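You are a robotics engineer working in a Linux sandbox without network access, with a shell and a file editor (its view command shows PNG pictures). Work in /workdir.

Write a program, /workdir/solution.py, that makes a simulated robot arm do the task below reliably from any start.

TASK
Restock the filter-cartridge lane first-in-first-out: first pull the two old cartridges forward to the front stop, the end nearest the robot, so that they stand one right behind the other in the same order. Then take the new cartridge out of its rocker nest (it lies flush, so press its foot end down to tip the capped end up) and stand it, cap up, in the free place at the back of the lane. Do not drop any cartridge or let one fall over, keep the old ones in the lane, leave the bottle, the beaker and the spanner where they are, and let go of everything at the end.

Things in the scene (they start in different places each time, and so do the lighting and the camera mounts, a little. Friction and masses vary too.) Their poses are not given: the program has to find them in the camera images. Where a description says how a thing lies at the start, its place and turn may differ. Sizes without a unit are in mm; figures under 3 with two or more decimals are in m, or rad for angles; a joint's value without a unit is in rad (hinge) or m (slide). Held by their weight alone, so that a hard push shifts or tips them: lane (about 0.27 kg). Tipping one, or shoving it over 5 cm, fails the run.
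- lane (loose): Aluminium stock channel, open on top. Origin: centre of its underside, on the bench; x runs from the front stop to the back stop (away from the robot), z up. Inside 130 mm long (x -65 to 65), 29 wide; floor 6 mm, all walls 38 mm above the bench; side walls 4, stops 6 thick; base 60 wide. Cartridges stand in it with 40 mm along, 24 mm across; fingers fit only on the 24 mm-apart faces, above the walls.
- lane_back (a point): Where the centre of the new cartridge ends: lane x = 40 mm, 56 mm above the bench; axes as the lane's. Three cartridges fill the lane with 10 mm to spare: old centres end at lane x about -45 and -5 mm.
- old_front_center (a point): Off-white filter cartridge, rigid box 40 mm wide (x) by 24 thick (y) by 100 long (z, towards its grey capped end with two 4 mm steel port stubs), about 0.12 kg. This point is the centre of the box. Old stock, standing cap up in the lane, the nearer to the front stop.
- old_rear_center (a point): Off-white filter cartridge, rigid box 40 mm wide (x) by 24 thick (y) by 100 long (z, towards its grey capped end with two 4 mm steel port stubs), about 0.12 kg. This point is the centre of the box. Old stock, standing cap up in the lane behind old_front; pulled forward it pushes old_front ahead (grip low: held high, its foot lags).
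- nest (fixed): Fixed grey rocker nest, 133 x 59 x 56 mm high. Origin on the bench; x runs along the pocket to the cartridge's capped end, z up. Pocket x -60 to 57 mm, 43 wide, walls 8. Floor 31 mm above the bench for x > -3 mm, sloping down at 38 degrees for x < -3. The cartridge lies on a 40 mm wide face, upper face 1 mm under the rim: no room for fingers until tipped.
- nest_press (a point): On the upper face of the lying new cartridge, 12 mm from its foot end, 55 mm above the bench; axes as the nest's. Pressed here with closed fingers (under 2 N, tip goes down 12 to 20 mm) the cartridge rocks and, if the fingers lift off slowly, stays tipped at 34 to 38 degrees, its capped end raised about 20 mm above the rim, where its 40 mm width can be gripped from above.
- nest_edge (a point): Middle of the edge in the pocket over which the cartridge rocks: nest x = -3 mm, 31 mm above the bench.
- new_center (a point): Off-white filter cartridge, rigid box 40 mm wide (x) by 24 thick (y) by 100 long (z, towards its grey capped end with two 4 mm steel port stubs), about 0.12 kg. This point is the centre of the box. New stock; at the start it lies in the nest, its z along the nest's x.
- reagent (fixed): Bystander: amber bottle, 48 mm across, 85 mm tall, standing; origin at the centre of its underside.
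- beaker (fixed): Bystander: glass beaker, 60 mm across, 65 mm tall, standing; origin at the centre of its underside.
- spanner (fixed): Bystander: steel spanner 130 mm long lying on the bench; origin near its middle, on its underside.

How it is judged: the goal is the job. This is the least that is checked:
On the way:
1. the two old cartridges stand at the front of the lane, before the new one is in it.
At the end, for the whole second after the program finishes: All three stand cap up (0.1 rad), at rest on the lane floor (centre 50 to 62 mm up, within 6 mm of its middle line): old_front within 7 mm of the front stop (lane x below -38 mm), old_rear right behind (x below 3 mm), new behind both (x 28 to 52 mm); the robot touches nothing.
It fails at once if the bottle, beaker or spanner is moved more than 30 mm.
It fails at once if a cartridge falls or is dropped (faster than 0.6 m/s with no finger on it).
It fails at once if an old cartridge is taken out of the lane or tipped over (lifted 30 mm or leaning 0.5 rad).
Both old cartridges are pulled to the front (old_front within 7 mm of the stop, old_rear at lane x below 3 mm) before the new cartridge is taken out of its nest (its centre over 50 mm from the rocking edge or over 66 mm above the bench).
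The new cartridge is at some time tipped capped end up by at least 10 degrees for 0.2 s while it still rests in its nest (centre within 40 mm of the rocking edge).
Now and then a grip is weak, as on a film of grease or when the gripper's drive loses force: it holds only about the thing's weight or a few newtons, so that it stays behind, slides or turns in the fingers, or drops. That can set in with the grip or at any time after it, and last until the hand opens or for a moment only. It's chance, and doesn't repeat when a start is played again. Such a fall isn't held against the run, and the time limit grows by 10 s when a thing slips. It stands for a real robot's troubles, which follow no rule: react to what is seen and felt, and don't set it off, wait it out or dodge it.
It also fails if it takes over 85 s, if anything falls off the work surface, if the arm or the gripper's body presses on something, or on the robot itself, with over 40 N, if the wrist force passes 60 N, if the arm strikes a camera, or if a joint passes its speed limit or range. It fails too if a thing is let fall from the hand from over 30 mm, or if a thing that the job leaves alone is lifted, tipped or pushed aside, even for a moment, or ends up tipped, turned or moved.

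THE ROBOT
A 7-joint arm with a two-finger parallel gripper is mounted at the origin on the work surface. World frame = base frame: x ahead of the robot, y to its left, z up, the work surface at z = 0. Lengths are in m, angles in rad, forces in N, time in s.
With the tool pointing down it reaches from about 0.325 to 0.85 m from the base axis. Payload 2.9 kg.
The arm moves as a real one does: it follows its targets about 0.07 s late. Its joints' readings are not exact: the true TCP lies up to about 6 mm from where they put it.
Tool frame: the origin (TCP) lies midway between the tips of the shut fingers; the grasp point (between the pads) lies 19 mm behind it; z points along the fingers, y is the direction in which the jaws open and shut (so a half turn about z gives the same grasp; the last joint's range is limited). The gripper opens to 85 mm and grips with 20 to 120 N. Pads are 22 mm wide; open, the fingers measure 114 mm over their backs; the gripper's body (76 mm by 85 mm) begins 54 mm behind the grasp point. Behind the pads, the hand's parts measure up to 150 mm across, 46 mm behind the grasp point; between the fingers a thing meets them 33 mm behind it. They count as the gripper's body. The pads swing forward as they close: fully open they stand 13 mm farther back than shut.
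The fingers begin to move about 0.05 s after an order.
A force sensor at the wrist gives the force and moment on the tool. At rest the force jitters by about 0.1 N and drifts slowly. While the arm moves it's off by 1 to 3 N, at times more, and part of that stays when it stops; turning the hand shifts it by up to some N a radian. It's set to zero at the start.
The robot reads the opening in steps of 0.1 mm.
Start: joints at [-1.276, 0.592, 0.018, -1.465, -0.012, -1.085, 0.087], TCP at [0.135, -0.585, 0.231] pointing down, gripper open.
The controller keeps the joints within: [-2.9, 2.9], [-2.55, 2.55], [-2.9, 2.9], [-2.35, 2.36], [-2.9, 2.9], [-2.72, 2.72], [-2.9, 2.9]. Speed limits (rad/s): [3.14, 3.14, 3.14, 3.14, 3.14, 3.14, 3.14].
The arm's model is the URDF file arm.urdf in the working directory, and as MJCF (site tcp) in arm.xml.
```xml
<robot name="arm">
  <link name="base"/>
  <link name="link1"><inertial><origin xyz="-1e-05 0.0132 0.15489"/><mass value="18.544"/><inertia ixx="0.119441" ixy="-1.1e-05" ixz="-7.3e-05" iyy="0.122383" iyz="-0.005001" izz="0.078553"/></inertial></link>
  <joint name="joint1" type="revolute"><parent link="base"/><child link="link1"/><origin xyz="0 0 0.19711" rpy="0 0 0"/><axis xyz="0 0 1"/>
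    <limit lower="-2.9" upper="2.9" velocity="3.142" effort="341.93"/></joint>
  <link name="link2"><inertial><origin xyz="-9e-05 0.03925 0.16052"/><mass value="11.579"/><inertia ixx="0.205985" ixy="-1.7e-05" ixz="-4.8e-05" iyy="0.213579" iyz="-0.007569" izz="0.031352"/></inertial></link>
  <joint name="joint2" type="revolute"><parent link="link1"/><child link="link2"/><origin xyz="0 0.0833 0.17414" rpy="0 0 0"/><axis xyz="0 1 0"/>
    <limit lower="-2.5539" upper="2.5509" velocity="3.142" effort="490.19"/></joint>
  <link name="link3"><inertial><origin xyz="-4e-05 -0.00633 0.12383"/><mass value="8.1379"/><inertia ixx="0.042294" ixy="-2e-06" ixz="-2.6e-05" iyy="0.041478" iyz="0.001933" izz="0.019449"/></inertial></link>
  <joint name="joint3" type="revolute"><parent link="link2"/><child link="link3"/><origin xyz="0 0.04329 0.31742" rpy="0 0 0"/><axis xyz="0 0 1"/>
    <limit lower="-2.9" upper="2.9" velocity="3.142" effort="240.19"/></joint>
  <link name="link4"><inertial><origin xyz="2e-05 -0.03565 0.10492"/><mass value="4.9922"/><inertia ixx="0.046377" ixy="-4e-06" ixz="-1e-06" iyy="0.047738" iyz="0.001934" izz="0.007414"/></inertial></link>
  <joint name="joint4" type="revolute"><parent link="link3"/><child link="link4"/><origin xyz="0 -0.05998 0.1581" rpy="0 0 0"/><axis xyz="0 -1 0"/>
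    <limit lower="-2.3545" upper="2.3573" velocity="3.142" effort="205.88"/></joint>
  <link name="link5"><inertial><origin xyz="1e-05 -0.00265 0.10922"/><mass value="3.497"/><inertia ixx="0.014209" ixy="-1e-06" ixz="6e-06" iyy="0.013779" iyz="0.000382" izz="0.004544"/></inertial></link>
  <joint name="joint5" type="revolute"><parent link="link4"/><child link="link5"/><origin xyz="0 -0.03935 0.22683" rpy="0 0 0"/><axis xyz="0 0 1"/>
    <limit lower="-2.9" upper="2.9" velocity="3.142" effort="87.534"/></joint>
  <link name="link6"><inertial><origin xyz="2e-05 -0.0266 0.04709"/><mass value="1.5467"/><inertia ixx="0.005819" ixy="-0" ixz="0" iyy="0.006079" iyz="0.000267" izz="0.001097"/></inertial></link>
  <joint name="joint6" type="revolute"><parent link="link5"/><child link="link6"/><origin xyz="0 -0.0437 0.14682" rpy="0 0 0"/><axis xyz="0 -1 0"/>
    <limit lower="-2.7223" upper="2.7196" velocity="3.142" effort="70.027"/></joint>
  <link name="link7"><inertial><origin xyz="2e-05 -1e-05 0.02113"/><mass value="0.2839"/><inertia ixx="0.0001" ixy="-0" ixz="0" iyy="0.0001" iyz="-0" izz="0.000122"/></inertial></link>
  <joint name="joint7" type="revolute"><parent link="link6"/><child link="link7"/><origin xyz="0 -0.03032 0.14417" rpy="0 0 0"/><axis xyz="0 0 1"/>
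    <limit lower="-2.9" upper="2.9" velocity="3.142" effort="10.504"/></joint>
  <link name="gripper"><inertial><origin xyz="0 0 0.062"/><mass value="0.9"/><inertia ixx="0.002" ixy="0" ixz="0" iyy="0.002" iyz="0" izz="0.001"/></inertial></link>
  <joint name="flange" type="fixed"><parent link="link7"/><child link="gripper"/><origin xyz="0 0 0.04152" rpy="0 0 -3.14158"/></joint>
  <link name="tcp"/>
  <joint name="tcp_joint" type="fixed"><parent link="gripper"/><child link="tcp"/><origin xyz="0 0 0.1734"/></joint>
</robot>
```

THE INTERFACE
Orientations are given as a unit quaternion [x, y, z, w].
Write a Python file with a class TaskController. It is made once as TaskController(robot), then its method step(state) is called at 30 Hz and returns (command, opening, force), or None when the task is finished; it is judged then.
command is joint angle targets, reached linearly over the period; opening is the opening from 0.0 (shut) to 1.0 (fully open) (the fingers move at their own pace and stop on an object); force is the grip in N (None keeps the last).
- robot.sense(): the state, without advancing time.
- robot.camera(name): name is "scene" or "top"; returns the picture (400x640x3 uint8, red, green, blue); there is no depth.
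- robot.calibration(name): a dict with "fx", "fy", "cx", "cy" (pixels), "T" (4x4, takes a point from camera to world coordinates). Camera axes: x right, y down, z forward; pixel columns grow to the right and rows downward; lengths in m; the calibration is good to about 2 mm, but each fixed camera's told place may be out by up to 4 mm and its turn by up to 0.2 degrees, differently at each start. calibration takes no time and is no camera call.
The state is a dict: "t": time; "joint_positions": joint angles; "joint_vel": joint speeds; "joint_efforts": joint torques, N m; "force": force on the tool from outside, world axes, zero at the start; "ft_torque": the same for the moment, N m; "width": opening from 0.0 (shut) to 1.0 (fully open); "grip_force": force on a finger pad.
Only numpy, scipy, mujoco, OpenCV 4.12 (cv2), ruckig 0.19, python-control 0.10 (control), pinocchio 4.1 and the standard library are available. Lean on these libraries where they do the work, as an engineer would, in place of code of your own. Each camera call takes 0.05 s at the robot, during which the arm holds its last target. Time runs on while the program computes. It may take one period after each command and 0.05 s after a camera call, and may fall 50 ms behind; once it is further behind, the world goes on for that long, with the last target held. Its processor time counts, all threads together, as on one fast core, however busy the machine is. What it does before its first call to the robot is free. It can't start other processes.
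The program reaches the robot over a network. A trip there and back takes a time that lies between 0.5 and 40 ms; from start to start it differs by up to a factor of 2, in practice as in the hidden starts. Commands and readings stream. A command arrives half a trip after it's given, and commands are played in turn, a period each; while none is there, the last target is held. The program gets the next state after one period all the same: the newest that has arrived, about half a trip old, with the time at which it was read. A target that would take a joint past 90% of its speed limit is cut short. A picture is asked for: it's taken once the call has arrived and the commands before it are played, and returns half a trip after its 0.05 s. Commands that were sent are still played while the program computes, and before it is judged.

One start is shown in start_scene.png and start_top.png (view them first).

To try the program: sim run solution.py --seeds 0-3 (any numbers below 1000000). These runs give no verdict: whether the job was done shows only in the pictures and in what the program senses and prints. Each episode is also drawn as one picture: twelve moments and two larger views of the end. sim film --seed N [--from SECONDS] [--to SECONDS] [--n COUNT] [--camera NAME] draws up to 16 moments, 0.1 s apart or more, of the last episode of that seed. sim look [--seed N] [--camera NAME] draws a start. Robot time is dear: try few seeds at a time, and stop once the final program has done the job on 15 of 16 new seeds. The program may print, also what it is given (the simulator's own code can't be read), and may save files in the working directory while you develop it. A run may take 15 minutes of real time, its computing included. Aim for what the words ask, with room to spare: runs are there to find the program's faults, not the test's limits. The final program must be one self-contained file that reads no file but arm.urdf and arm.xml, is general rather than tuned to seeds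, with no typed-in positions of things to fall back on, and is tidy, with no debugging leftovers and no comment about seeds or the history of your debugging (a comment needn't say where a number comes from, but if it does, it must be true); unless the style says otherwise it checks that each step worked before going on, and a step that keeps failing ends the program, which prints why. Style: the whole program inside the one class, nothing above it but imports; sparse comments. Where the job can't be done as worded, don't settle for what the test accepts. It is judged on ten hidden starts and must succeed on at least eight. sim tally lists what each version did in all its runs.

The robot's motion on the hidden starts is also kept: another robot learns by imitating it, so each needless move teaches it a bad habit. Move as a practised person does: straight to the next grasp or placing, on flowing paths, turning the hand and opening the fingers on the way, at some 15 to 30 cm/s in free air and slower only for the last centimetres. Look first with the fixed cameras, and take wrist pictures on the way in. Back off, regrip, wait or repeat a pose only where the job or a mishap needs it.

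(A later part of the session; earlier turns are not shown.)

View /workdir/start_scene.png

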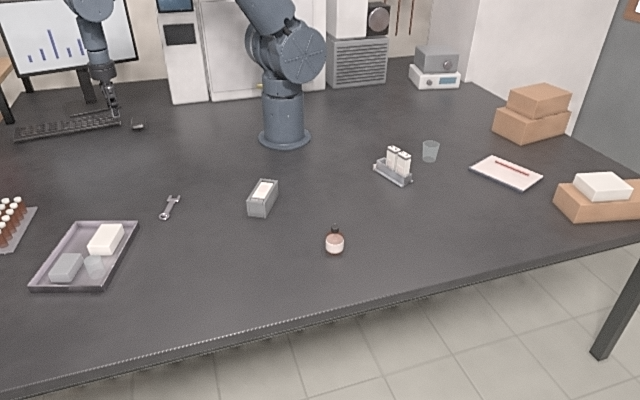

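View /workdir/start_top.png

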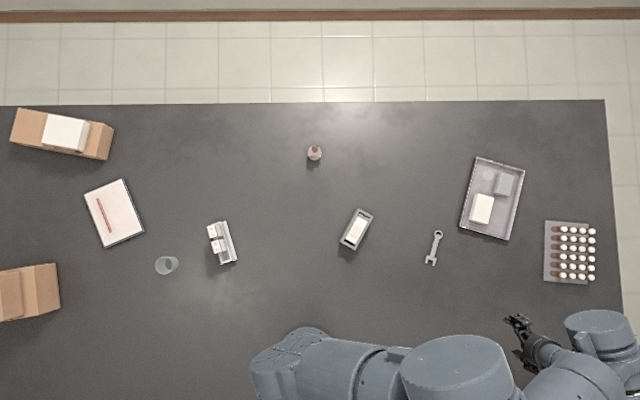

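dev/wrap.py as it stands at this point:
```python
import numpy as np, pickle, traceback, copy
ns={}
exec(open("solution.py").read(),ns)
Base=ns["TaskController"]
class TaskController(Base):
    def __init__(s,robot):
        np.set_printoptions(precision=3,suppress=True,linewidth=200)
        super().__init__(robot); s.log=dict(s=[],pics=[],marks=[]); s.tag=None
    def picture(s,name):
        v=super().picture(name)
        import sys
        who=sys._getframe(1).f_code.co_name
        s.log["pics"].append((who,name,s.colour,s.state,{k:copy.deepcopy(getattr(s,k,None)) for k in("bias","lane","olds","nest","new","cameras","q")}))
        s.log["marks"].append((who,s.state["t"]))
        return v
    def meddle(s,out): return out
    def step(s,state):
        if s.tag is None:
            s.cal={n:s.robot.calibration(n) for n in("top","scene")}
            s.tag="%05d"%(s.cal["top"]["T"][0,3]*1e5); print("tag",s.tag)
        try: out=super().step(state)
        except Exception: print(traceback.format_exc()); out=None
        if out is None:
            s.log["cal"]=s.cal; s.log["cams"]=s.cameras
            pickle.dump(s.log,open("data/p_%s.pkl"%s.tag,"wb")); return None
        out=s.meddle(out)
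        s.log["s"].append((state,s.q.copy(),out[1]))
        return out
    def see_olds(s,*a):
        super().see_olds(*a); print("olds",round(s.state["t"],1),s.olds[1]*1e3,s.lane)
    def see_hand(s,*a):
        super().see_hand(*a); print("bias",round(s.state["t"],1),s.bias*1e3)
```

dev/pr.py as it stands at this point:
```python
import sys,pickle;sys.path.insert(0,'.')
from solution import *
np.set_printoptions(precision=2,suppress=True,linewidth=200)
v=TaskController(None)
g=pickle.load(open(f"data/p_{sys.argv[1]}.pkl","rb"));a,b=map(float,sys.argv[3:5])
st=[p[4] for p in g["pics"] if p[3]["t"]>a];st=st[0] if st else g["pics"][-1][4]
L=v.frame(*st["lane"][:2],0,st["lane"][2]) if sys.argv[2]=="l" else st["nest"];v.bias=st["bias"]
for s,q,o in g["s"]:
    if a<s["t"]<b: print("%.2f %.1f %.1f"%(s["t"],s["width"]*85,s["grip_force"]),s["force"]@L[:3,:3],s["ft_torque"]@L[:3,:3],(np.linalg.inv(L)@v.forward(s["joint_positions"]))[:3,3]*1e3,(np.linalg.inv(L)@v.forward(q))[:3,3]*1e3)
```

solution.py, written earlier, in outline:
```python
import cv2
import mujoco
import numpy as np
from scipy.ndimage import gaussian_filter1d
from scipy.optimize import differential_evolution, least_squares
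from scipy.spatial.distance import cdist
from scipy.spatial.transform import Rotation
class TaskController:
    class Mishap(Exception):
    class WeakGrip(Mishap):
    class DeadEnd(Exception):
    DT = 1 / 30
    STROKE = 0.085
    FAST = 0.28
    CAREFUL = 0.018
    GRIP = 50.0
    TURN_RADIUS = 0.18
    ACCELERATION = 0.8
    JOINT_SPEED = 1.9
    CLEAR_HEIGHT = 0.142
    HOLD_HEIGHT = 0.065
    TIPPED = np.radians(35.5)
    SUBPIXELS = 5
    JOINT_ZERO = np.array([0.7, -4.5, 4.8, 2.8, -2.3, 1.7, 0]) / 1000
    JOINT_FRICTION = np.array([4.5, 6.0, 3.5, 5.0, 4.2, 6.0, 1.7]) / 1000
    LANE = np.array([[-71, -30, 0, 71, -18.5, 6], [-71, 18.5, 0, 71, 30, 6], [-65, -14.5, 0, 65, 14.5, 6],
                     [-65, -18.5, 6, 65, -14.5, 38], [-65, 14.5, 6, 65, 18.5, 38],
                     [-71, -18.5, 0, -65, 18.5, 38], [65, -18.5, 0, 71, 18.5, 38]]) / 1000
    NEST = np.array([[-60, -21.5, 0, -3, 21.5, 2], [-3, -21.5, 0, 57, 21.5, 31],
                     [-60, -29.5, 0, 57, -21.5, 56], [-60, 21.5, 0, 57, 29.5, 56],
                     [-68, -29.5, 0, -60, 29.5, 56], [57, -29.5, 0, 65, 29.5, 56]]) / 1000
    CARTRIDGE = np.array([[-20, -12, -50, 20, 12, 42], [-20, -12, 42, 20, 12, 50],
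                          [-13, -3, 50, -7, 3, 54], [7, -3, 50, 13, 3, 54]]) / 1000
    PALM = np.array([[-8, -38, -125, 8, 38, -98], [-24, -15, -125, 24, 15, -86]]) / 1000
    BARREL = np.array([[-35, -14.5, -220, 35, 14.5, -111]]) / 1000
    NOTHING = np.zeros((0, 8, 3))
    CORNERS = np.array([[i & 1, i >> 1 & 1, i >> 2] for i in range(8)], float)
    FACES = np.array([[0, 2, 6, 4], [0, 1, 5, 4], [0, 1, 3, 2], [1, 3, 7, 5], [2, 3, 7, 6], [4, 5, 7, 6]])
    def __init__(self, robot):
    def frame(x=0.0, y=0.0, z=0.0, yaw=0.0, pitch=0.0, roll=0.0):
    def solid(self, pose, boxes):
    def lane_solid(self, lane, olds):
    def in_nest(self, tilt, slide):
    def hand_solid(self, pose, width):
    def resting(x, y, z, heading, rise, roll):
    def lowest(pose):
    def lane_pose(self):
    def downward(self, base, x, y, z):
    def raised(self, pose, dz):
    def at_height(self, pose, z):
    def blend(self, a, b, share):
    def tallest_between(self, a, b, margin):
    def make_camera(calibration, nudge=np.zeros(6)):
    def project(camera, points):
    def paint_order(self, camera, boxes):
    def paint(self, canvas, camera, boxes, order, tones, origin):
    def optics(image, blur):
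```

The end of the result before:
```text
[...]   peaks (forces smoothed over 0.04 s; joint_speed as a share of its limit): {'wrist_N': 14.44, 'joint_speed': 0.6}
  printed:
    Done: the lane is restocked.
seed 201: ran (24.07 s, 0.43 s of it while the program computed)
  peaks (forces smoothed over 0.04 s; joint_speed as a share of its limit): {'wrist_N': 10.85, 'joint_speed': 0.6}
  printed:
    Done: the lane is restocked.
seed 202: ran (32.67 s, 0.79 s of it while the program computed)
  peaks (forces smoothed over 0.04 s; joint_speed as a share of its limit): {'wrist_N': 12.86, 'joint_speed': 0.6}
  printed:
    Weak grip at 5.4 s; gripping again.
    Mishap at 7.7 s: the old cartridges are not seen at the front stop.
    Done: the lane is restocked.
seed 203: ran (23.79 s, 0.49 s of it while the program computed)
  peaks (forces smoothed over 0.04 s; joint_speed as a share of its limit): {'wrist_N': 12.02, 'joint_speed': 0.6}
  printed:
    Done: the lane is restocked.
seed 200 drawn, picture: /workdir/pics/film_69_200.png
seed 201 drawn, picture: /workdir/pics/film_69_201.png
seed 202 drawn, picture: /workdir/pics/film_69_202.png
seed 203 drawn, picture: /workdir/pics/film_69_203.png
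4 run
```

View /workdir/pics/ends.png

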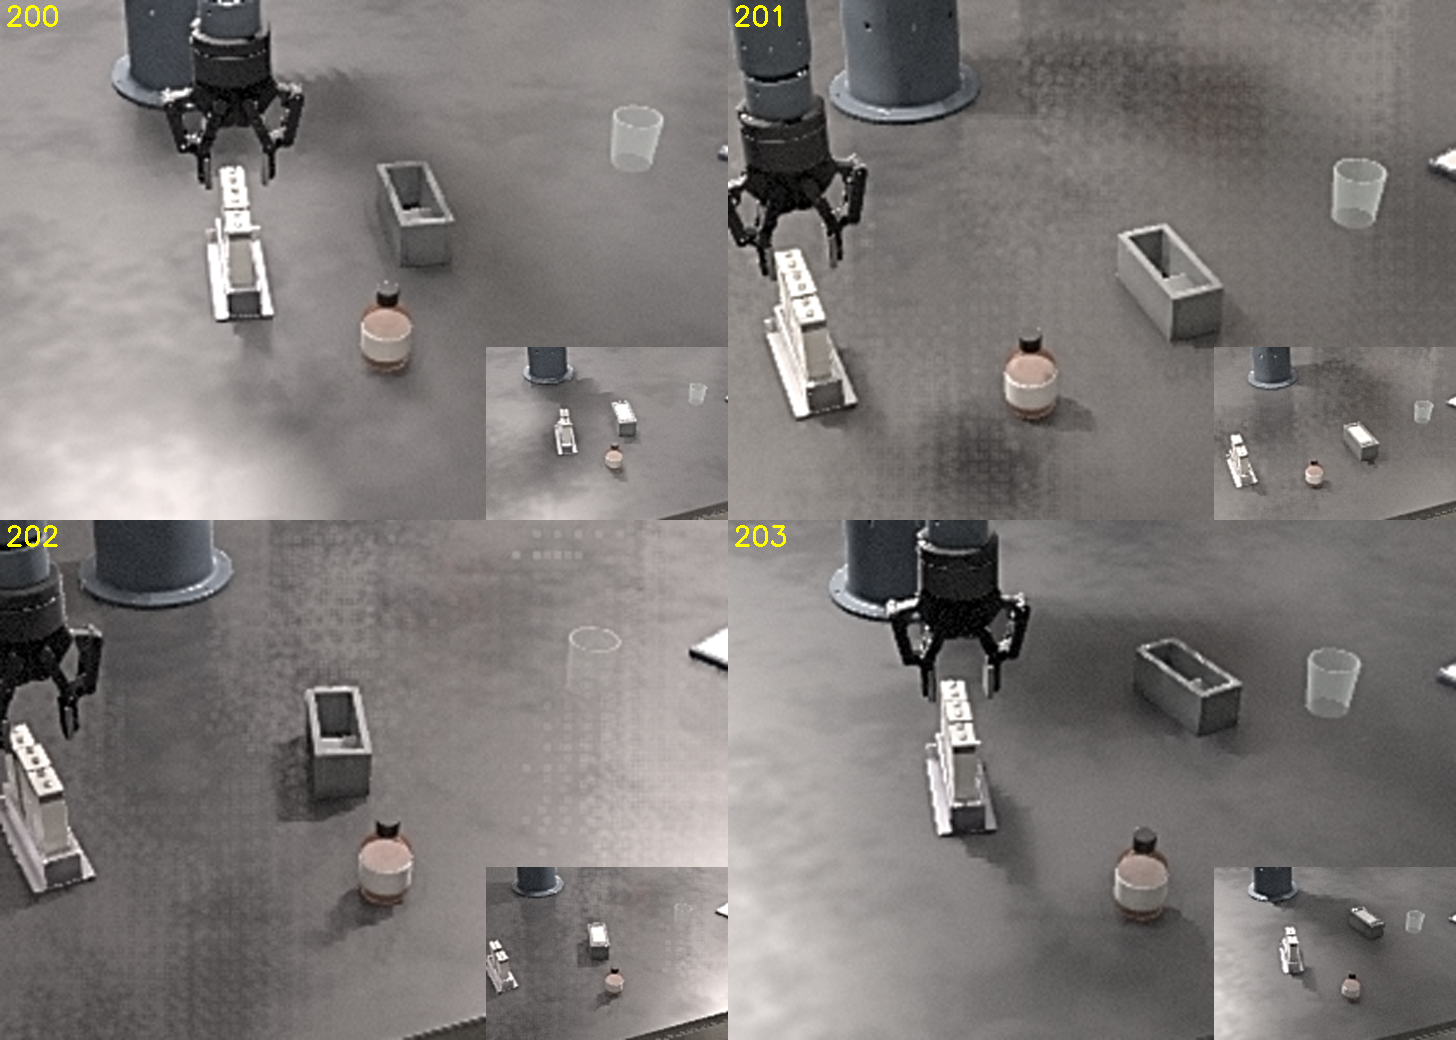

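```bash
cd /workdir && sim run dev/wrap.py --seeds 202 && cat > dev/t14.py <<'E'
import sys,pickle,glob;sys.path.insert(0,'.')
from solution import *
v=TaskController(None)
for f in sorted(glob.glob("data/p_*.pkl")):
    g=pickle.load(open(f,"rb"))
    p0=[p for p in g["pics"] if p[0]=="pull_forward"][0];p1=[p for p in g["pics"] if p[0]=="tip_new"][0]
    L=v.frame(*p0[4]["lane"][:2],0,p0[4]["lane"][2]);v.bias=p1[4]["bias"];u=p0[3]["force"][2]
    R=np.array([[np.linalg.solve(L,v.forward(s["joint_positions"])[:,3])[0],s["force"][2]-u,-s["ft_torque"]@L[:3,1]] for s,q,o in g["s"] if p0[3]["t"]<s["t"]<p1[3]["t"] and s["grip_force"]>40 and s["width"]>.2])
    m=[min(R[i-2:i+1,1]) for i in range(3,len(R)) if 0<R[i,0]<R[0,0]-.012]
    d=[(round(R[i,0]*1e3,1),round(min(R[i-1:i+1,2])-np.median(R[max(i-13,0):i-2,2]),2)) for i in range(9,len(R)) if R[i,0]<0]
    print(f[7:12],"u %.2f max %.2f med %.2f"%(u,max(m),np.median(m)),[float(x[1]) for x in d],d[-1][0])
E
python dev/t14.py
```

```text
seed 202: ran (37.99 s, 0.96 s of it while the program computed)
  peaks (forces smoothed over 0.04 s; joint_speed as a share of its limit): {'wrist_N': 9.05, 'joint_speed': 0.6}
  printed:
    tag 44565
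    bias 3.8 [ 0.17  -2.883  0.   ]
    olds 6.6 [1.99  1.631 0.   ] [ 0.566 -0.264  0.105]
    Mishap at 6.6 s: the old cartridges are not seen at the front stop.
    olds 9.1 [1.434 1.691 0.   ] [ 0.566 -0.264  0.105]
    bias 11.9 [ 0.431 -2.836  0.   ]
    olds 13.6 [1.606 1.535 0.   ] [ 0.566 -0.264  0.105]
    Mishap at 13.6 s: the old cartridges are not seen at the front stop.
    olds 16.0 [1.204 1.615 0.   ] [ 0.566 -0.264  0.105]
    bias 18.8 [ 0.516 -2.807  0.   ]
    bias 23.4 [ 1.179 -3.819  0.   ]
    olds 23.4 [-1.575  1.83   0.   ] [ 0.566 -0.264  0.105]
    Done: the lane is restocked.
seed 202 drawn, picture: /workdir/pics/film_70_202.png
1 run
42434 u 0.26 max 0.62 med -1.68 [0.14, 0.17, 0.16, 0.16, 0.16, -0.01, -0.34, -0.38] -2.9
42704 u -0.00 max -0.36 med -1.35 [0.03, 0.02, -0.01, -0.01, 0.24, 0.24, 0.42, -0.3, -0.31] -4.4
42769 u -0.34 max -0.19 med -0.91 [0.02, -0.02, -0.02, -0.04, -0.02, -0.02, -0.01, -0.01, 0.22, 0.31, 0.21, -0.22, -0.22] -6.5
43110 u -0.26 max 0.06 med -0.54 [0.01, 0.0, -0.0, -0.01, 0.0, 0.0, 0.0, 0.0, 0.32, 0.32, 0.46, -0.11, -0.33] -7.1
43386 u -0.09 max 0.23 med 0.05 [0.04, 0.03, 0.01, -0.01, 0.01, 0.01, 0.15, 0.14, 0.34, 0.32, 0.31, -0.26, -0.49] -7.2
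43516 u 0.20 max -0.74 med -1.16 [0.03, 0.02, 0.02, 0.03, 0.01, 0.0, 0.0, 0.28, 0.28, 0.39, -0.01, -0.27] -6.4
43596 u 0.22 max -0.72 med -1.93 [0.09, 0.08, 0.08, 0.09, 0.09, 0.26, 0.23, 0.18, -0.23, -0.24] -4.6
43672 u -0.28 max 0.09 med -0.41 [0.01, 0.0, -0.01, -0.01, -0.01, 0.0, 0.32, 0.32, 0.25, -0.19, -0.27] -5.6
44207 u -0.58 max 0.10 med -0.25 [0.0, -0.0, 0.01, 0.02, 0.02, 0.01, 0.01, 0.3, 0.3, 0.21, -0.31, -0.31] -6.0
44565 u -0.36 max 0.59 med -0.89 [-0.14, -0.4, 0.06, 0.07, 0.18, 0.15, 0.13, -0.06, -0.1] -2.5
44998 u -0.67 max -0.09 med -1.08 [0.05, 0.04, 0.02, 0.0, 0.0, 0.0, 0.0, 0.01, 0.0, -0.01, -0.01, 0.39, 0.38, 0.38, -0.07, -0.27] -8.6
45303 u 0.06 max -0.10 med -1.10 [0.03, 0.03, 0.02, 0.02, 0.01, 0.01, 0.26, 0.26, 0.39, -0.25, -0.27] -5.7
45800 u -0.01 max -0.81 med -1.15 [0.03, 0.03, 0.02, 0.01, 0.01, 0.01, 0.03, 0.27, 0.26, 0.25, -0.2, -0.22] -6.3
46016 u -0.21 max 0.04 med -0.64 [0.01, 0.01, -0.0, -0.0, -0.01, -0.0, -0.0, 0.22, 0.32, 0.23, -0.12, -0.25] -6.2
46401 u -0.03 max -0.52 med -1.27 [0.08, 0.09, 0.02, 0.01, 0.01, 0.0, -0.0, 0.39, 0.39, 0.39, -0.24, -0.28] -5.8
```

```bash
cd /workdir && python dev/pr.py 44565 l 3.7 6.0 | cut -c1-110; echo; python dev/pr.py 44565 l 11.9 13 | cut -c1-110; echo; python dev/pr.py 44565 l 19.0 20.4 | cut -c1-110; echo; python dev/pr.py 43386 l 4.9 7.3 | cut -c1-110
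```

```text
3.71 58.0 0.0 [ 0.01 -0.07  0.06] [-0.03 -0.01 -0.  ] [43.91 -1.41 66.19] [44.12 -0.62 65.  ]
3.74 58.0 0.0 [-0.33 -0.03 -0.28] [-0. -0.  0.] [43.82 -1.24 65.32] [44.13 -0.43 65.  ]
3.86 58.0 0.0 [-0.4   0.22 -0.1 ] [ 0.   -0.01  0.  ] [43.73 -1.16 64.95] [44.15  0.1  65.  ]
3.89 58.0 0.0 [-0.35 -0.21  0.3 ] [-0.02 -0.01 -0.  ] [43.82 -1.29 65.1 ] [44.19  0.82 65.  ]
3.92 55.6 0.0 [-0.4  -0.27  0.08] [-0.01 -0.01 -0.01] [43.74 -1.25 65.01] [44.22  1.54 65.  ]
3.96 51.0 0.0 [-0.6  -0.52  0.09] [-0.03  0.01 -0.01] [43.68 -0.98 64.83] [44.24  2.07 65.  ]
3.99 46.1 0.0 [-0.23 -0.52 -0.1 ] [-0.04 -0.03 -0.  ] [43.66 -0.3  64.65] [44.25  2.26 65.  ]
4.03 41.1 0.0 [-0.9  -0.28 -0.43] [-0.    0.03 -0.  ] [43.51  0.83 64.44] [44.25  2.26 65.  ]
4.06 36.1 0.0 [-0.98  0.52 -0.5 ] [ 0.03  0.02 -0.  ] [43.83  1.87 64.46] [44.25  2.26 65.  ]
4.09 31.8 0.0 [-0.3   0.5  -0.43] [ 0.03 -0.01 -0.01] [44.42  2.58 64.79] [44.25  2.26 65.  ]
4.12 31.1 0.0 [-0.31  0.4   0.28] [ 0.03 -0.03 -0.01] [44.79  2.93 65.13] [44.25  2.26 65.  ]
4.16 29.2 0.0 [-0.18 -0.01  0.45] [ 0.01 -0.03 -0.  ] [44.84  2.96 65.15] [44.25  2.26 65.  ]
4.19 26.9 0.0 [-0.51 -0.14  0.02] [-0.   -0.02 -0.  ] [44.6   2.86 64.92] [44.25  2.26 65.  ]
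4.22 24.6 0.8 [-0.6  -0.02  0.38] [ 0.08 -0.02  0.01] [44.26  2.69 64.73] [44.25  2.26 65.  ]
4.26 23.4 49.4 [-0.68 -0.1  -1.19] [-0.02  0.02 -0.01] [44.2   2.58 64.78] [44.25  2.26 65.27]
4.29 23.4 49.4 [-0.46 -0.14 -0.87] [-0.02  0.01 -0.  ] [44.4   2.7  64.89] [44.25  2.26 65.83]
4.33 23.4 49.4 [-0.15  0.19 -0.81] [ 0.02 -0.03 -0.  ] [44.6   2.97 64.9 ] [44.25  2.26 66.66]
4.36 23.4 49.4 [-0.12  0.31 -0.93] [ 0.01 -0.04 -0.  ] [44.63  3.14 64.82] [44.25  2.26 67.48]
4.39 23.4 49.7 [-0.12  0.42  0.1 ] [ 0.15 -0.09 -0.02] [44.48  3.07 64.74] [44.25  2.26 68.02]
4.42 23.4 49.7 [-0.33  0.26 -1.21] [-0.01 -0.01 -0.01] [44.39  2.83 64.92] [44.25  2.26 68.24]
4.46 23.4 49.7 [-0.33  0.17 -1.24] [-0.03 -0.   -0.01] [44.24  2.7  65.48] [44.25  2.26 68.28]
4.49 23.4 49.7 [-0.48 -0.01 -0.62] [-0.02 -0.01  0.01] [43.93  2.78 66.46] [43.97  2.27 68.28]
4.53 23.4 49.7 [-0.55  0.17 -0.43] [ 0.02  0.02 -0.  ] [43.78  2.93 67.5 ] [43.32  2.28 68.28]
4.56 23.4 49.7 [-0.5   0.24 -0.38] [0.02 0.01 0.01] [43.91  2.95 68.28] [42.17  2.3  68.28]
4.59 23.4 49.7 [ 0.04  0.09 -0.67] [-0.   -0.02 -0.  ] [44.13  2.78 68.73] [40.6   2.32 68.28]
4.62 23.4 49.7 [-0.27 -0.27 -0.97] [-0.01 -0.01 -0.01] [44.06  2.6  69.02] [38.82  2.35 68.28]
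4.66 23.4 49.7 [ 0.68 -0.27 -0.67] [-0.03 -0.11 -0.  ] [43.83  2.7  69.21] [36.98  2.38 68.28]
4.69 23.4 49.7 [ 0.86  0.6  -0.77] [ 0.07 -0.09  0.  ] [42.86  2.87 69.16] [35.15  2.41 68.28]
4.72 23.4 49.7 [ 0.26  0.21 -0.91] [ 0.01 -0.06  0.01] [41.08  2.37 68.88] [33.32  2.44 68.28]
4.76 23.4 49.7 [-0.16 -0.84 -0.87] [-0.05 -0.03 -0.01] [38.73  1.61 68.57] [31.48  2.46 68.28]
4.79 23.4 49.7 [-0.05 -0.55 -1.25] [-0.06  0.04 -0.  ] [36.21  1.25 68.41] [29.65  2.49 68.28]
4.83 23.4 49.7 [-0.3  -0.04 -1.06] [-0.03  0.03  0.01] [34.    1.38 68.45] [27.82  2.52 68.28]
4.86 23.4 49.7 [-0.34  0.41 -1.26] [-0.    0.01  0.01] [32.16  1.79 68.56] [25.99  2.55 68.28]
4.89 23.4 49.7 [-0.16  0.16 -1.47] [ 0.02 -0.01 -0.01] [30.51  2.21 68.69] [24.15  2.58 68.28]
4.92 23.4 49.7 [ 0.13  0.14 -1.27] [ 0.03 -0.   -0.  ] [28.9   2.42 68.8 ] [22.32  2.61 68.28]
4.96 23.4 49.7 [-0.02 -0.08 -0.99] [ 0.   -0.01  0.  ] [27.26  2.46 68.94] [20.49  2.64 68.28]
4.99 23.4 49.7 [-0.17  0.1  -1.22] [ 0.   -0.02  0.  ] [25.52  2.39 69.02] [18.65  2.67 68.28]
5.03 23.4 49.7 [-0.6  -0.23 -1.15] [-0.01 -0.02 -0.  ] [23.67  2.3  69.05] [16.82  2.7  68.28]
5.06 23.4 49.6 [ 1.46 -0.07 -1.46] [ 0.01 -0.31 -0.01] [22.14  2.16 69.09] [14.99  2.73 68.28]
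5.09 23.4 49.6 [ 1.66 -0.39 -0.43] [-0.  -0.4 -0. ] [20.39  2.1  69.07] [13.15  2.75 68.28]
5.12 23.4 49.6 [ 0.8   0.08 -0.15] [ 0.01 -0.32 -0.  ] [18.66  2.15 69.06] [11.32  2.78 68.28]
5.16 23.4 49.6 [1.16 0.04 0.11] [-0.02 -0.41  0.01] [16.86  2.15 69.03] [ 9.5   2.81 68.28]
5.19 23.4 49.6 [ 1.79  0.01 -0.2 ] [-0.02 -0.42  0.  ] [15.05  2.19 68.99] [ 7.76  2.84 68.28]
5.22 23.4 49.6 [ 1.95 -0.28  0.09] [-0.01 -0.41 -0.  ] [13.07  2.27 68.91] [ 6.26  2.86 68.26]
5.26 23.4 49.6 [ 1.39 -0.07 -0.32] [-0.01 -0.4   0.  ] [11.11  2.33 68.81] [ 5.08  2.88 68.22]
5.29 23.4 49.6 [ 1.58 -0.67 -0.  ] [-0.01 -0.37 -0.  ] [ 9.17  2.37 68.76] [ 4.18  2.88 68.15]
5.33 23.4 49.6 [0.87 0.13 0.05] [-0.   -0.37  0.  ] [ 7.33  2.41 68.73] [ 3.42  2.88 68.06]
5.36 23.4 49.6 [ 0.22  0.25 -0.99] [-0.02 -0.17  0.  ] [ 5.56  2.45 68.68] [ 2.69  2.88 67.97]
5.39 23.4 49.6 [ 0.5   0.08 -0.57] [-0.   -0.28 -0.  ] [ 4.23  2.45 68.63] [ 1.96  2.88 67.88]
5.42 23.4 49.6 [ 0.99  0.21 -0.23] [-0.   -0.32 -0.  ] [ 3.28  2.42 68.6 ] [ 1.23  2.88 67.79]
5.46 23.4 49.6 [1.29 0.35 0.08] [ 0.01 -0.34 -0.01] [ 2.81  2.41 68.59] [ 0.51  2.88 67.7 ]
5.49 23.4 49.6 [1.71 0.11 0.24] [-0.01 -0.41  0.  ] [ 2.54  2.44 68.5 ] [-0.22  2.88 67.61]
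5.53 23.4 49.6 [1.65 0.29 0.31] [-0.04 -0.41  0.  ] [ 2.14  2.54 68.34] [-0.95  2.88 67.52]
5.56 23.4 49.6 [1.86 0.07 0.36] [-0.04 -0.41 -0.  ] [ 1.53  2.62 68.09] [ 1.53  2.88 67.52]
5.59 23.4 49.6 [1.74 0.2  0.13] [-0.03 -0.39  0.01] [ 0.69  2.76 67.79] [ 1.53  2.88 67.52]
5.62 23.4 49.6 [ 0.25  0.32 -0.65] [-0.02 -0.23  0.01] [-0.31  2.83 67.58] [ 1.53  2.88 67.52]
5.66 23.4 49.6 [-0.81 -0.38 -0.79] [-0.06  0.03 -0.01] [-0.49  2.76 67.43] [ 1.53  2.88 67.52]
5.69 23.4 49.6 [-0.53 -0.16 -1.  ] [-0.09  0.02  0.01] [ 0.26  3.05 67.03] [ 1.53  2.88 67.52]
5.72 25.7 0.0 [ 0.53  0.75 -0.6 ] [ 0.06 -0.05 -0.01] [ 1.26  3.87 66.5 ] [ 1.53  2.88 67.52]
5.76 30.4 0.0 [ 0.28  1.15 -0.54] [ 0.07 -0.06 -0.  ] [ 1.62  4.01 66.39] [ 1.53  2.88 67.52]
5.79 35.3 0.0 [-0.13  0.51  0.27] [ 0.02 -0.02 -0.01] [ 1.49  3.27 66.87] [ 1.53  2.88 67.52]
5.83 40.2 0.0 [-0.05 -0.71  0.94] [-0.07 -0.01 -0.01] [ 1.2   2.36 67.44] [ 1.53  2.88 67.81]
5.86 45.3 0.0 [-0.47 -0.74  0.85] [-0.07  0.01 -0.  ] [ 0.83  2.35 67.47] [ 1.53  2.88 68.47]
5.89 50.2 0.0 [-0.41 -0.06  0.1 ] [-0.    0.02  0.  ] [ 0.78  3.08 67.12] [ 1.53  2.88 69.78]
5.92 53.6 0.0 [ 0.2   0.66 -0.43] [ 0.04 -0.02 -0.01] [ 0.99  3.73 66.89] [ 1.54  2.88 71.83]
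5.96 54.0 0.0 [ 0.37  0.39 -0.81] [ 0.05 -0.03 -0.01] [ 0.98  3.76 67.11] [ 1.54  2.88 74.69]
5.99 54.0 0.0 [-0.25 -0.01 -1.37] [ 0.02  0.   -0.01] [ 0.62  3.29 68.01] [ 1.54  2.87 78.39]

11.91 58.0 0.0 [-0.74 -0.04 -0.11] [ 0.   -0.01 -0.  ] [ 1.25  1.39 64.83] [ 1.63  1.71 65.  ]
11.94 58.0 0.0 [-0.44 -0.16  0.19] [-0.01 -0.01 -0.01] [ 1.36  1.21 65.05] [ 1.57  1.7  65.  ]
11.97 55.6 0.0 [-0.35 -0.27  0.02] [-0.02 -0.01 -0.01] [ 1.38  1.12 65.08] [ 1.5  1.7 65. ]
12.01 51.0 0.0 [-0.45 -0.22 -0.15] [ 0.  0. -0.] [ 1.22  1.23 64.92] [ 1.45  1.69 65.  ]
12.04 46.1 0.0 [-0.62 -0.04 -0.23] [ 0.01  0.   -0.01] [ 1.17  1.35 64.79] [ 1.43  1.69 65.  ]
12.07 41.1 0.0 [-0.38  0.07 -0.39] [ 0.01 -0.01 -0.  ] [ 1.24  1.36 64.81] [ 1.43  1.69 65.  ]
12.11 36.1 0.0 [-0.42  0.   -0.18] [ 0.01 -0.   -0.  ] [ 1.33  1.28 64.95] [ 1.43  1.69 65.  ]
12.14 31.2 0.0 [-0.29 -0.04  0.  ] [-0.01 -0.01 -0.01] [ 1.34  1.21 65.01] [ 1.43  1.69 65.  ]
12.18 26.9 0.0 [-0.21  0.05 -0.01] [-0.01 -0.01 -0.01] [ 1.28  1.22 64.95] [ 1.43  1.69 65.  ]
12.21 24.3 0.1 [-0.3   0.15  0.08] [ 0.04 -0.01 -0.01] [ 1.22  1.29 64.86] [ 1.43  1.69 65.  ]
12.24 23.4 48.7 [-0.1   0.22 -1.01] [ 0.03 -0.05 -0.01] [ 1.48  1.15 65.11] [ 1.43  1.69 65.27]
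12.28 23.4 48.7 [-0.54  0.07 -0.56] [ 0.02  0.   -0.01] [ 1.47  1.2  65.17] [ 1.43  1.69 65.84]
12.31 23.4 50.5 [-0.73  1.23 11.48] [ 0.29 -0.14 -0.01] [ 1.31  1.28 64.97] [ 1.43  1.69 66.71]
12.34 23.4 48.8 [ 0.8  -0.39 -0.83] [-0.06 -0.14 -0.  ] [ 1.54  1.2  65.01] [ 1.43  1.69 67.6 ]
12.38 23.4 49.0 [-0.41 -0.05 -1.5 ] [-0.03 -0.02 -0.01] [ 1.38  1.25 65.06] [ 1.43  1.69 68.24]
12.41 23.3 51.0 [-1.41 -0.6  -2.67] [-0.23  0.1  -0.  ] [ 1.22  1.27 65.51] [ 1.43  1.69 68.53]
12.44 23.3 51.2 [-0.41  0.22 -1.68] [ 0.02  0.02 -0.  ] [ 1.72  0.93 66.59] [ 1.43  1.69 68.6 ]
12.47 23.3 51.2 [ 0.71 -0.65 -0.61] [-0.04 -0.07  0.01] [ 2.25  0.56 67.92] [ 1.43  1.69 68.61]
12.51 23.4 38.5 [-0.03 -0.27 -0.34] [-0.01 -0.04 -0.01] [ 1.86  0.73 68.71] [ 1.19  1.55 68.61]
12.54 23.5 30.1 [-0.52 -0.08 -0.68] [ 0.02  0.04 -0.  ] [ 1.2   1.05 68.93] [ 1.2   1.55 68.61]
12.57 23.5 27.9 [-0.41  0.08 -1.3 ] [ 0.02  0.03 -0.01] [ 0.95  1.12 68.87] [ 1.2   1.55 68.61]
12.61 23.5 27.3 [ 0.01 -0.08 -1.33] [-0.01 -0.01  0.  ] [ 0.98  1.04 68.85] [ 1.2   1.55 68.61]
12.64 23.5 27.1 [-0.15 -0.22 -1.24] [ 0.   -0.01 -0.01] [ 0.96  1.01 68.91] [ 1.2   1.55 68.61]
12.68 23.5 27.1 [-0.18 -0.02 -0.94] [-0.   -0.01 -0.  ] [ 1.03  0.99 68.98] [ 1.2   1.55 68.61]
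12.71 26.0 0.0 [0.06 0.09 0.09] [ 0.   -0.    0.01] [ 1.11  1.04 69.  ] [ 1.2   1.55 68.61]
12.74 30.7 0.0 [-0.05  0.08  0.12] [ 0.01 -0.01 -0.  ] [ 1.12  1.04 69.02] [ 1.2   1.55 68.61]
12.78 35.6 0.0 [-0.04  0.01  0.11] [0.   0.01 0.  ] [ 1.08  1.01 69.01] [ 1.2   1.55 68.61]
12.81 40.5 0.0 [ 0.13 -0.13 -0.02] [-0.01 -0.01 -0.  ] [ 1.05  0.95 69.01] [ 1.2   1.55 68.9 ]
12.84 45.4 0.0 [ 0.14 -0.03  0.09] [-0.01 -0.    0.  ] [ 1.05  0.95 69.  ] [ 1.2   1.55 69.56]
12.88 50.3 0.0 [-0.2  -0.2   0.12] [-0.01 -0.01 -0.  ] [ 1.1   1.09 68.97] [ 1.2   1.55 70.87]
12.91 53.6 0.0 [-0.06 -0.13  0.02] [ 0. -0. -0.] [ 1.17  1.4  68.94] [ 1.21  1.55 72.92]
12.94 54.0 0.0 [-0.02 -0.02 -0.31] [-0.02 -0.05 -0.  ] [ 1.16  1.73 68.89] [ 1.21  1.54 75.78]
12.97 54.0 0.0 [ 0.21  0.48 -0.55] [-0.   -0.04 -0.01] [ 0.55  2.18 69.04] [ 1.21  1.54 79.48]

19.01 46.1 0.0 [-0.32  0.03 -0.26] [ 0. -0.  0.] [ 0.81  1.31 64.79] [ 1.2   1.61 65.  ]
19.04 41.1 0.0 [-0.08 -0.   -0.19] [ 0.01 -0.   -0.  ] [ 0.89  1.27 64.87] [ 1.2   1.61 65.  ]
19.07 36.1 0.0 [-0.17 -0.12 -0.08] [-0. -0.  0.] [ 0.95  1.17 64.99] [ 1.2   1.61 65.  ]
19.11 31.2 0.0 [-0.37 -0.17  0.1 ] [-0.   -0.01 -0.01] [ 0.93  1.12 65.01] [ 1.2   1.61 65.  ]
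19.14 26.9 0.0 [-0.32 -0.16 -0.14] [-0.01 -0.   -0.  ] [ 0.88  1.18 64.94] [ 1.2   1.61 65.  ]
19.18 24.3 0.0 [-0.48 -0.12 -0.29] [-0.  0. -0.] [ 0.84  1.21 64.88] [ 1.2   1.61 65.  ]
19.21 23.4 48.9 [-0.17 -0.12 -1.13] [-0.01 -0.01  0.01] [ 1.09  1.22 65.09] [ 1.2   1.61 65.27]
19.24 23.4 49.1 [-0.29 -1.98 -1.25] [-0.54  0.02  0.03] [ 1.32  1.38 65.16] [ 1.2   1.61 65.84]
19.27 23.4 49.3 [-0.3  -2.97  0.77] [-0.76  0.09  0.06] [ 1.38  1.42 65.07] [ 1.2   1.61 66.7 ]
19.31 23.4 49.3 [ 0.24 -2.1   0.1 ] [-0.53 -0.08  0.03] [ 1.33  1.37 65.05] [ 1.2   1.61 67.59]
19.34 23.4 49.0 [ 0.2  -2.32 -2.47] [-0.58 -0.09  0.03] [ 1.3   1.39 65.06] [ 1.2   1.61 68.22]
19.38 23.4 49.0 [-0.48 -1.71 -3.35] [-0.44 -0.03  0.02] [ 1.24  1.58 65.33] [ 1.2   1.61 68.51]
19.41 23.4 49.1 [-0.69 -0.76 -2.28] [-0.18  0.03  0.01] [ 1.41  1.58 66.22] [ 1.2   1.61 68.58]
19.44 23.4 49.1 [ 0.12  0.48 -0.76] [ 0.   -0.06  0.  ] [ 1.62  1.52 67.51] [ 1.2   1.61 68.59]
19.48 23.4 49.1 [-0.21  0.03 -0.43] [-0.02 -0.04 -0.01] [ 1.43  1.54 68.48] [ 0.96  1.48 68.59]
19.51 23.4 49.1 [-0.   -0.67 -1.04] [-0.24 -0.16  0.01] [ 1.06  1.6  68.77] [ 0.42  1.19 68.59]
19.54 23.4 49.1 [ 0.01 -0.5  -1.13] [-0.09 -0.07  0.01] [ 0.86  1.57 68.71] [-0.43  0.77 68.57]
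19.57 23.4 49.1 [-0.48 -0.26 -1.46] [-0.11 -0.04  0.01] [ 0.67  1.56 68.62] [-1.42  0.36 68.53]
19.61 23.4 49.1 [-0.49 -0.63 -1.91] [-0.26  0.08  0.02] [ 0.67  1.62 68.61] [-2.33  0.1  68.43]
19.64 23.4 49.2 [ 0.62  0.39 -1.11] [ 0.03 -0.11 -0.  ] [ 0.64  1.51 68.61] [-3.11  0.01 68.3 ]
19.68 23.4 49.2 [ 0.64 -0.24 -1.2 ] [-0.02 -0.11 -0.01] [-0.26  1.26 68.47] [-3.84 -0.   68.14]
19.71 23.4 49.3 [-0.25 -0.42 -0.33] [ 0.02 -0.26 -0.01] [-1.74  1.05 68.26] [-4.55 -0.   67.99]
19.74 23.4 49.2 [ 0.18 -0.19 -0.5 ] [ 0.06 -0.23 -0.02] [-2.37  0.82 68.22] [-2.37 -0.   67.99]
19.77 23.4 49.3 [ 0.57 -0.2  -0.86] [-0.02 -0.2  -0.  ] [-2.51  0.9  68.28] [-2.37 -0.   67.99]
19.81 23.4 49.2 [ 0.33 -0.09 -1.21] [-0.04 -0.19  0.02] [-2.85  1.13 68.37] [-2.37 -0.   67.99]
19.84 23.4 49.1 [-0.19 -0.52 -0.58] [-0.05 -0.01 -0.  ] [-2.84  1.12 68.33] [-2.37 -0.   67.99]
19.88 23.4 49.1 [-0.13 -0.42 -0.69] [-0.04 -0.01 -0.01] [-2.44  1.31 67.9 ] [-2.37 -0.   67.99]
19.91 25.7 0.0 [-0.21  0.68 -0.4 ] [ 0.05 -0.01 -0.  ] [-2.17  1.68 67.44] [-2.37 -0.   67.99]
19.94 30.4 0.0 [ 0.05  0.44 -0.42] [ 0.03 -0.02  0.  ] [-1.98  1.59 67.52] [-2.37 -0.   67.99]
19.98 35.3 0.0 [-0.1   0.18  0.32] [-0.01 -0.   -0.01] [-1.79  1.04 68.07] [-2.37 -0.   67.99]
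20.01 40.2 0.0 [-0.14 -0.56  0.55] [-0.03 -0.01  0.  ] [-1.58  0.62 68.47] [-2.37 -0.   68.28]
20.04 45.3 0.0 [-0.32 -0.42  0.23] [-0.03 -0.01 -0.  ] [-1.49  0.68 68.35] [-2.37 -0.   68.96]
20.07 50.2 0.0 [-0.53  0.02 -0.23] [ 0.01  0.   -0.01] [-1.52  1.03 68.01] [-2.37 -0.   70.34]
20.11 53.6 0.0 [ 0.    0.04 -0.39] [ 0.02 -0.04 -0.01] [-1.52  1.25 67.92] [-2.37 -0.01 72.56]
20.14 54.0 0.0 [ 0.16 -0.21 -0.45] [ 0.   -0.03 -0.  ] [-1.86  1.23 68.24] [-2.36 -0.01 75.66]
20.18 54.0 0.0 [-0.54 -0.26 -0.58] [-0.01  0.01  0.01] [-2.49  1.21 69.07] [-2.36 -0.01 79.66]
20.21 54.0 0.0 [-0.56 -0.06 -1.21] [-0.    0.02 -0.01] [-2.86  1.02 70.63] [-2.35 -0.02 84.55]
20.24 54.0 0.0 [-0.24 -0.11 -1.  ] [-0.01 -0.01 -0.01] [-2.89  0.86 72.81] [-2.34 -0.03 90.33]
20.27 54.0 0.0 [-0.32 -0.36 -1.35] [-0.02 -0.01  0.  ] [-3.05  0.93 75.52] [-2.34 -0.03 96.9 ]
20.31 54.0 0.0 [ 0.1   0.51 -1.73] [ 0.01 -0.02 -0.01] [-3.43  1.25 78.99] [ -2.33  -0.   103.96]
20.34 54.0 0.0 [ 0.07 -0.04 -1.49] [ 0.01  0.02 -0.01] [-3.84  1.44 83.64] [ -2.36   0.19 110.99]
20.38 54.0 0.0 [-0.   -0.2  -1.04] [ 0.05 -0.01  0.  ] [-4.07  1.31 89.6 ] [ -2.42   0.73 117.49]

5.01 58.0 0.0 [-0.1  -0.31  0.33] [ 0.    0.01 -0.  ] [34.54  0.13 64.66] [35.36  1.41 65.  ]
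5.04 58.0 0.0 [-0.02 -0.36  0.58] [-0.01 -0.01  0.01] [34.74  0.16 64.88] [35.89  2.32 65.  ]
5.08 55.6 0.0 [ 0.09 -0.29  0.36] [ 0.   -0.03 -0.  ] [34.79  0.19 64.91] [36.42  3.22 65.  ]
5.11 51.0 0.0 [-0.51 -0.73 -0.21] [-0.04  0.03  0.01] [34.64  0.23 64.79] [36.81  3.88 65.  ]
5.14 46.1 0.0 [-0.92 -0.86 -0.24] [-0.08  0.09 -0.01] [35.06  0.77 64.89] [36.95  4.12 65.  ]
5.17 41.1 0.0 [-0.08 -0.06 -0.06] [ 0.01 -0.01  0.01] [36.36  1.99 65.38] [36.95  4.12 65.  ]
5.21 36.1 0.0 [0.43 0.14 0.43] [ 0.03 -0.04  0.01] [37.2   3.   65.81] [36.95  4.12 65.  ]
5.24 31.8 0.0 [-0.37  0.06  0.42] [ 0.03 -0.   -0.  ] [37.45  3.62 65.83] [36.95  4.12 65.  ]
5.28 31.1 0.0 [-0.16  0.41  0.34] [ 0.03 -0.01  0.  ] [37.49  3.96 65.57] [36.95  4.12 65.  ]
5.31 29.2 0.0 [-0.6   0.11  0.23] [0.01 0.01 0.  ] [37.39  3.83 65.23] [36.95  4.12 65.  ]
5.34 26.9 0.0 [-0.47 -0.06  0.18] [-0.01  0.01  0.  ] [37.29  3.61 65.07] [36.95  4.12 65.  ]
5.38 24.6 0.6 [ 0.16  0.81 -0.49] [ 0.13 -0.05  0.02] [37.39  3.59 65.03] [36.95  4.12 65.  ]
5.41 23.4 48.8 [-1.17 -0.49  0.74] [-0.16  0.08 -0.01] [37.34  3.59 65.08] [36.95  4.12 65.27]
5.44 23.4 48.9 [-0.96 -0.15 -0.68] [-0.01  0.04  0.01] [37.27  3.7  65.11] [36.95  4.12 65.84]
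5.47 23.4 49.2 [-0.97 -0.33  1.33] [-0.07  0.13  0.01] [37.27  3.69 65.09] [36.95  4.12 66.7 ]
5.51 23.4 49.1 [-1.26  0.06  1.98] [0.12 0.12 0.01] [37.27  3.67 65.09] [36.95  4.12 67.59]
5.54 23.4 49.0 [-0.18  0.22 -0.97] [ 0.05 -0.04  0.01] [37.28  3.63 65.11] [36.95  4.12 68.22]
5.58 23.4 48.9 [-0.52  0.1  -1.48] [0.02 0.01 0.01] [36.77  3.31 65.3 ] [36.95  4.12 68.5 ]
5.61 23.4 49.0 [-0.66  0.24 -2.4 ] [ 0.19 -0.02  0.02] [36.29  3.05 65.98] [36.95  4.12 68.58]
5.64 23.4 49.2 [-0.28 -0.38 -0.48] [-0.04 -0.01  0.  ] [36.37  3.26 67.04] [36.95  4.12 68.58]
5.67 23.4 49.2 [-0.32  0.14  0.04] [ 0.02 -0.01 -0.  ] [36.44  3.7  67.81] [36.66  4.12 68.58]
5.71 23.4 49.2 [-0.14  0.01 -0.45] [ 0.01 -0.   -0.01] [36.27  3.99 68.06] [36.01  4.11 68.58]
5.74 23.4 49.2 [-0.69  0.05 -0.99] [0.02 0.02 0.01] [36.09  4.05 67.99] [34.86  4.09 68.58]
5.78 23.4 49.2 [-0.52 -0.09 -0.85] [-0.    0.01 -0.  ] [36.17  3.92 68.  ] [33.29  4.07 68.58]
5.81 23.4 49.2 [ 0.1  -0.27 -0.76] [-0.04 -0.03  0.  ] [36.25  3.82 68.14] [31.51  4.04 68.58]
5.84 23.4 49.2 [ 0.67  0.38 -0.66] [ 0.05 -0.11  0.  ] [35.91  3.82 68.32] [29.68  4.01 68.58]
5.88 23.4 49.2 [ 0.05 -0.69 -0.43] [-0.05 -0.05 -0.  ] [34.73  3.64 68.27] [27.84  3.97 68.58]
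5.91 23.4 49.2 [ 0.13 -0.82 -1.15] [-0.05 -0.02  0.01] [33.21  3.85 68.11] [26.01  3.94 68.58]
5.94 23.4 49.2 [ 0.44 -0.43 -1.2 ] [-0.01 -0.05  0.01] [31.46  4.48 68.05] [24.18  3.91 68.58]
5.97 23.4 49.2 [ 0.02 -0.11 -1.41] [ 0.01 -0.    0.  ] [29.31  4.97 68.14] [22.34  3.88 68.58]
6.01 23.4 49.2 [-0.57 -0.17 -1.04] [-0.01  0.01  0.02] [27.06  5.29 68.35] [20.51  3.85 68.58]
6.04 23.4 49.2 [-0.34  0.05 -1.13] [ 0.03 -0.   -0.01] [25.03  5.41 68.61] [18.68  3.82 68.58]
6.08 23.4 49.2 [-0.61 -0.66 -1.55] [-0.02 -0.16  0.02] [23.16  5.18 68.89] [16.84  3.78 68.58]
6.11 23.4 49.3 [ 0.42 -0.43 -1.61] [ 0.   -0.15  0.01] [21.63  4.84 69.19] [15.01  3.75 68.58]
6.14 23.4 49.3 [ 0.67 -0.57 -1.33] [ 0.   -0.22  0.03] [20.12  4.55 69.43] [13.18  3.72 68.58]
6.17 23.4 49.3 [ 0.91 -0.49 -1.08] [ 0.01 -0.16  0.  ] [18.45  4.3  69.54] [11.36  3.69 68.58]
6.21 23.4 49.3 [ 1.51 -0.74 -0.28] [-0.02 -0.39 -0.01] [16.7   4.17 69.55] [ 9.63  3.66 68.58]
6.24 23.4 49.3 [ 1.26 -0.56  0.06] [-0.   -0.36  0.01] [14.93  4.12 69.54] [ 8.14  3.64 68.56]
6.28 23.4 49.3 [ 0.22 -0.64 -0.04] [-0.02 -0.24 -0.  ] [13.1   4.06 69.5 ] [ 6.98  3.62 68.52]
6.31 23.4 49.3 [ 1.24 -0.58  0.68] [-0.01 -0.41  0.  ] [11.38  4.02 69.45] [ 6.09  3.62 68.45]
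6.34 23.4 49.3 [ 1.71 -0.31  0.21] [ 0.02 -0.44  0.01] [ 9.73  4.03 69.43] [ 5.33  3.61 68.36]
6.38 23.4 49.3 [ 1.39 -0.54  0.14] [ 0.   -0.4   0.01] [ 8.16  3.99 69.39] [ 4.6   3.61 68.27]
6.41 23.4 49.3 [ 1.19 -0.23  0.26] [ 0.01 -0.38  0.  ] [ 6.88  3.98 69.34] [ 3.88  3.61 68.18]
6.44 23.4 49.3 [ 1.22 -0.2   0.14] [ 0.01 -0.4   0.  ] [ 5.97  3.94 69.26] [ 3.15  3.61 68.09]
6.47 23.4 49.3 [ 1.2  -0.17  0.4 ] [ 0.01 -0.42  0.01] [ 5.28  3.91 69.14] [ 2.42  3.61 68.  ]
6.51 23.4 49.3 [ 1.39 -0.53  0.25] [ 0.01 -0.45  0.01] [ 4.69  3.86 68.95] [ 1.69  3.61 67.91]
6.54 23.4 49.3 [ 1.55 -0.4   0.06] [ 0.02 -0.46 -0.  ] [ 4.09  3.8  68.71] [ 0.97  3.61 67.82]
6.58 23.4 49.3 [ 1.61 -0.26  0.37] [ 0.01 -0.46  0.01] [ 3.35  3.75 68.42] [ 0.24  3.61 67.72]
6.61 23.4 49.3 [ 1.39 -0.22  0.08] [ 0.02 -0.46  0.  ] [ 2.56  3.69 68.15] [-0.49  3.61 67.63]
6.64 23.4 49.3 [ 1.28 -0.42  0.08] [ 0.02 -0.45  0.  ] [ 1.69  3.61 67.88] [-1.22  3.61 67.54]
6.67 23.4 49.3 [ 1.25 -0.61  0.06] [ 0.01 -0.43  0.01] [ 0.84  3.55 67.68] [-1.94  3.61 67.45]
6.71 23.4 49.3 [ 1.4  -0.46  0.31] [ 0.01 -0.43  0.01] [ 0.04  3.51 67.53] [-2.67  3.61 67.36]
6.74 23.4 49.3 [ 1.56 -0.27  0.29] [-0.   -0.44 -0.  ] [-0.72  3.51 67.42] [-3.4   3.61 67.27]
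6.78 23.4 49.3 [ 1.65 -0.1   0.43] [ 0.   -0.44 -0.  ] [-1.44  3.5  67.36] [-4.13  3.61 67.18]
6.81 23.4 49.5 [ 1.73 -0.39  1.73] [-0.07 -0.77  0.  ] [-2.13  3.52 67.31] [-4.86  3.61 67.09]
6.84 23.4 49.3 [ 2.28  0.11 -1.2 ] [ 0.03 -0.59  0.01] [-2.54  3.66 67.37] [-5.58  3.61 67.  ]
6.88 23.4 49.5 [ 4.61 -0.45 -0.25] [-0.03 -1.02  0.04] [-2.99  3.71 67.35] [-6.31  3.61 66.91]
6.91 23.4 49.4 [1.89 0.05 1.9 ] [ 0.08 -0.79 -0.  ] [-3.81  3.79 67.32] [-3.81  3.61 66.91]
6.94 23.4 49.3 [ 3.21 -0.46 -1.22] [ 0.02 -0.77  0.03] [-4.32  3.83 67.35] [-3.81  3.61 66.91]
6.97 23.4 49.5 [ 3.33 -0.    0.54] [ 0.18 -0.9  -0.02] [-5.21  3.81 67.26] [-3.81  3.61 66.91]
7.01 23.4 49.4 [0.56 0.14 0.16] [-0.02 -0.2   0.03] [-5.42  3.89 67.12] [-3.81  3.61 66.91]
7.04 23.4 49.3 [-0.51  0.21 -0.66] [0.05 0.03 0.  ] [-5.07  3.43 66.56] [-3.81  3.61 66.91]
7.08 25.7 0.0 [-0.17 -1.26 -0.42] [-0.07 -0.02  0.  ] [-4.55  2.56 65.95] [-3.81  3.61 66.91]
7.11 30.4 0.0 [ 0.31 -1.29 -0.24] [-0.07 -0.05  0.  ] [-4.25  2.34 65.9 ] [-3.81  3.61 66.91]
7.14 35.3 0.0 [-0.65 -0.59  0.52] [-0.03  0.01  0.  ] [-4.44  2.91 66.4 ] [-3.81  3.61 66.91]
7.17 40.2 0.0 [-0.77  0.34  1.16] [ 0.06  0.04 -0.  ] [-4.65  3.65 66.82] [-3.81  3.61 67.19]
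7.21 45.3 0.0 [-0.75  0.67  0.65] [0.07 0.03 0.  ] [-4.6   3.71 66.77] [-3.81  3.61 67.88]
7.24 50.2 0.0 [-0.71 -0.14  0.17] [-0.01  0.    0.  ] [-4.48  2.98 66.5 ] [-3.8   3.61 69.26]
7.28 53.6 0.0 [-0.44 -1.25 -0.08] [-0.08  0.    0.01] [-4.35  2.37 66.42] [-3.8   3.61 71.47]
```

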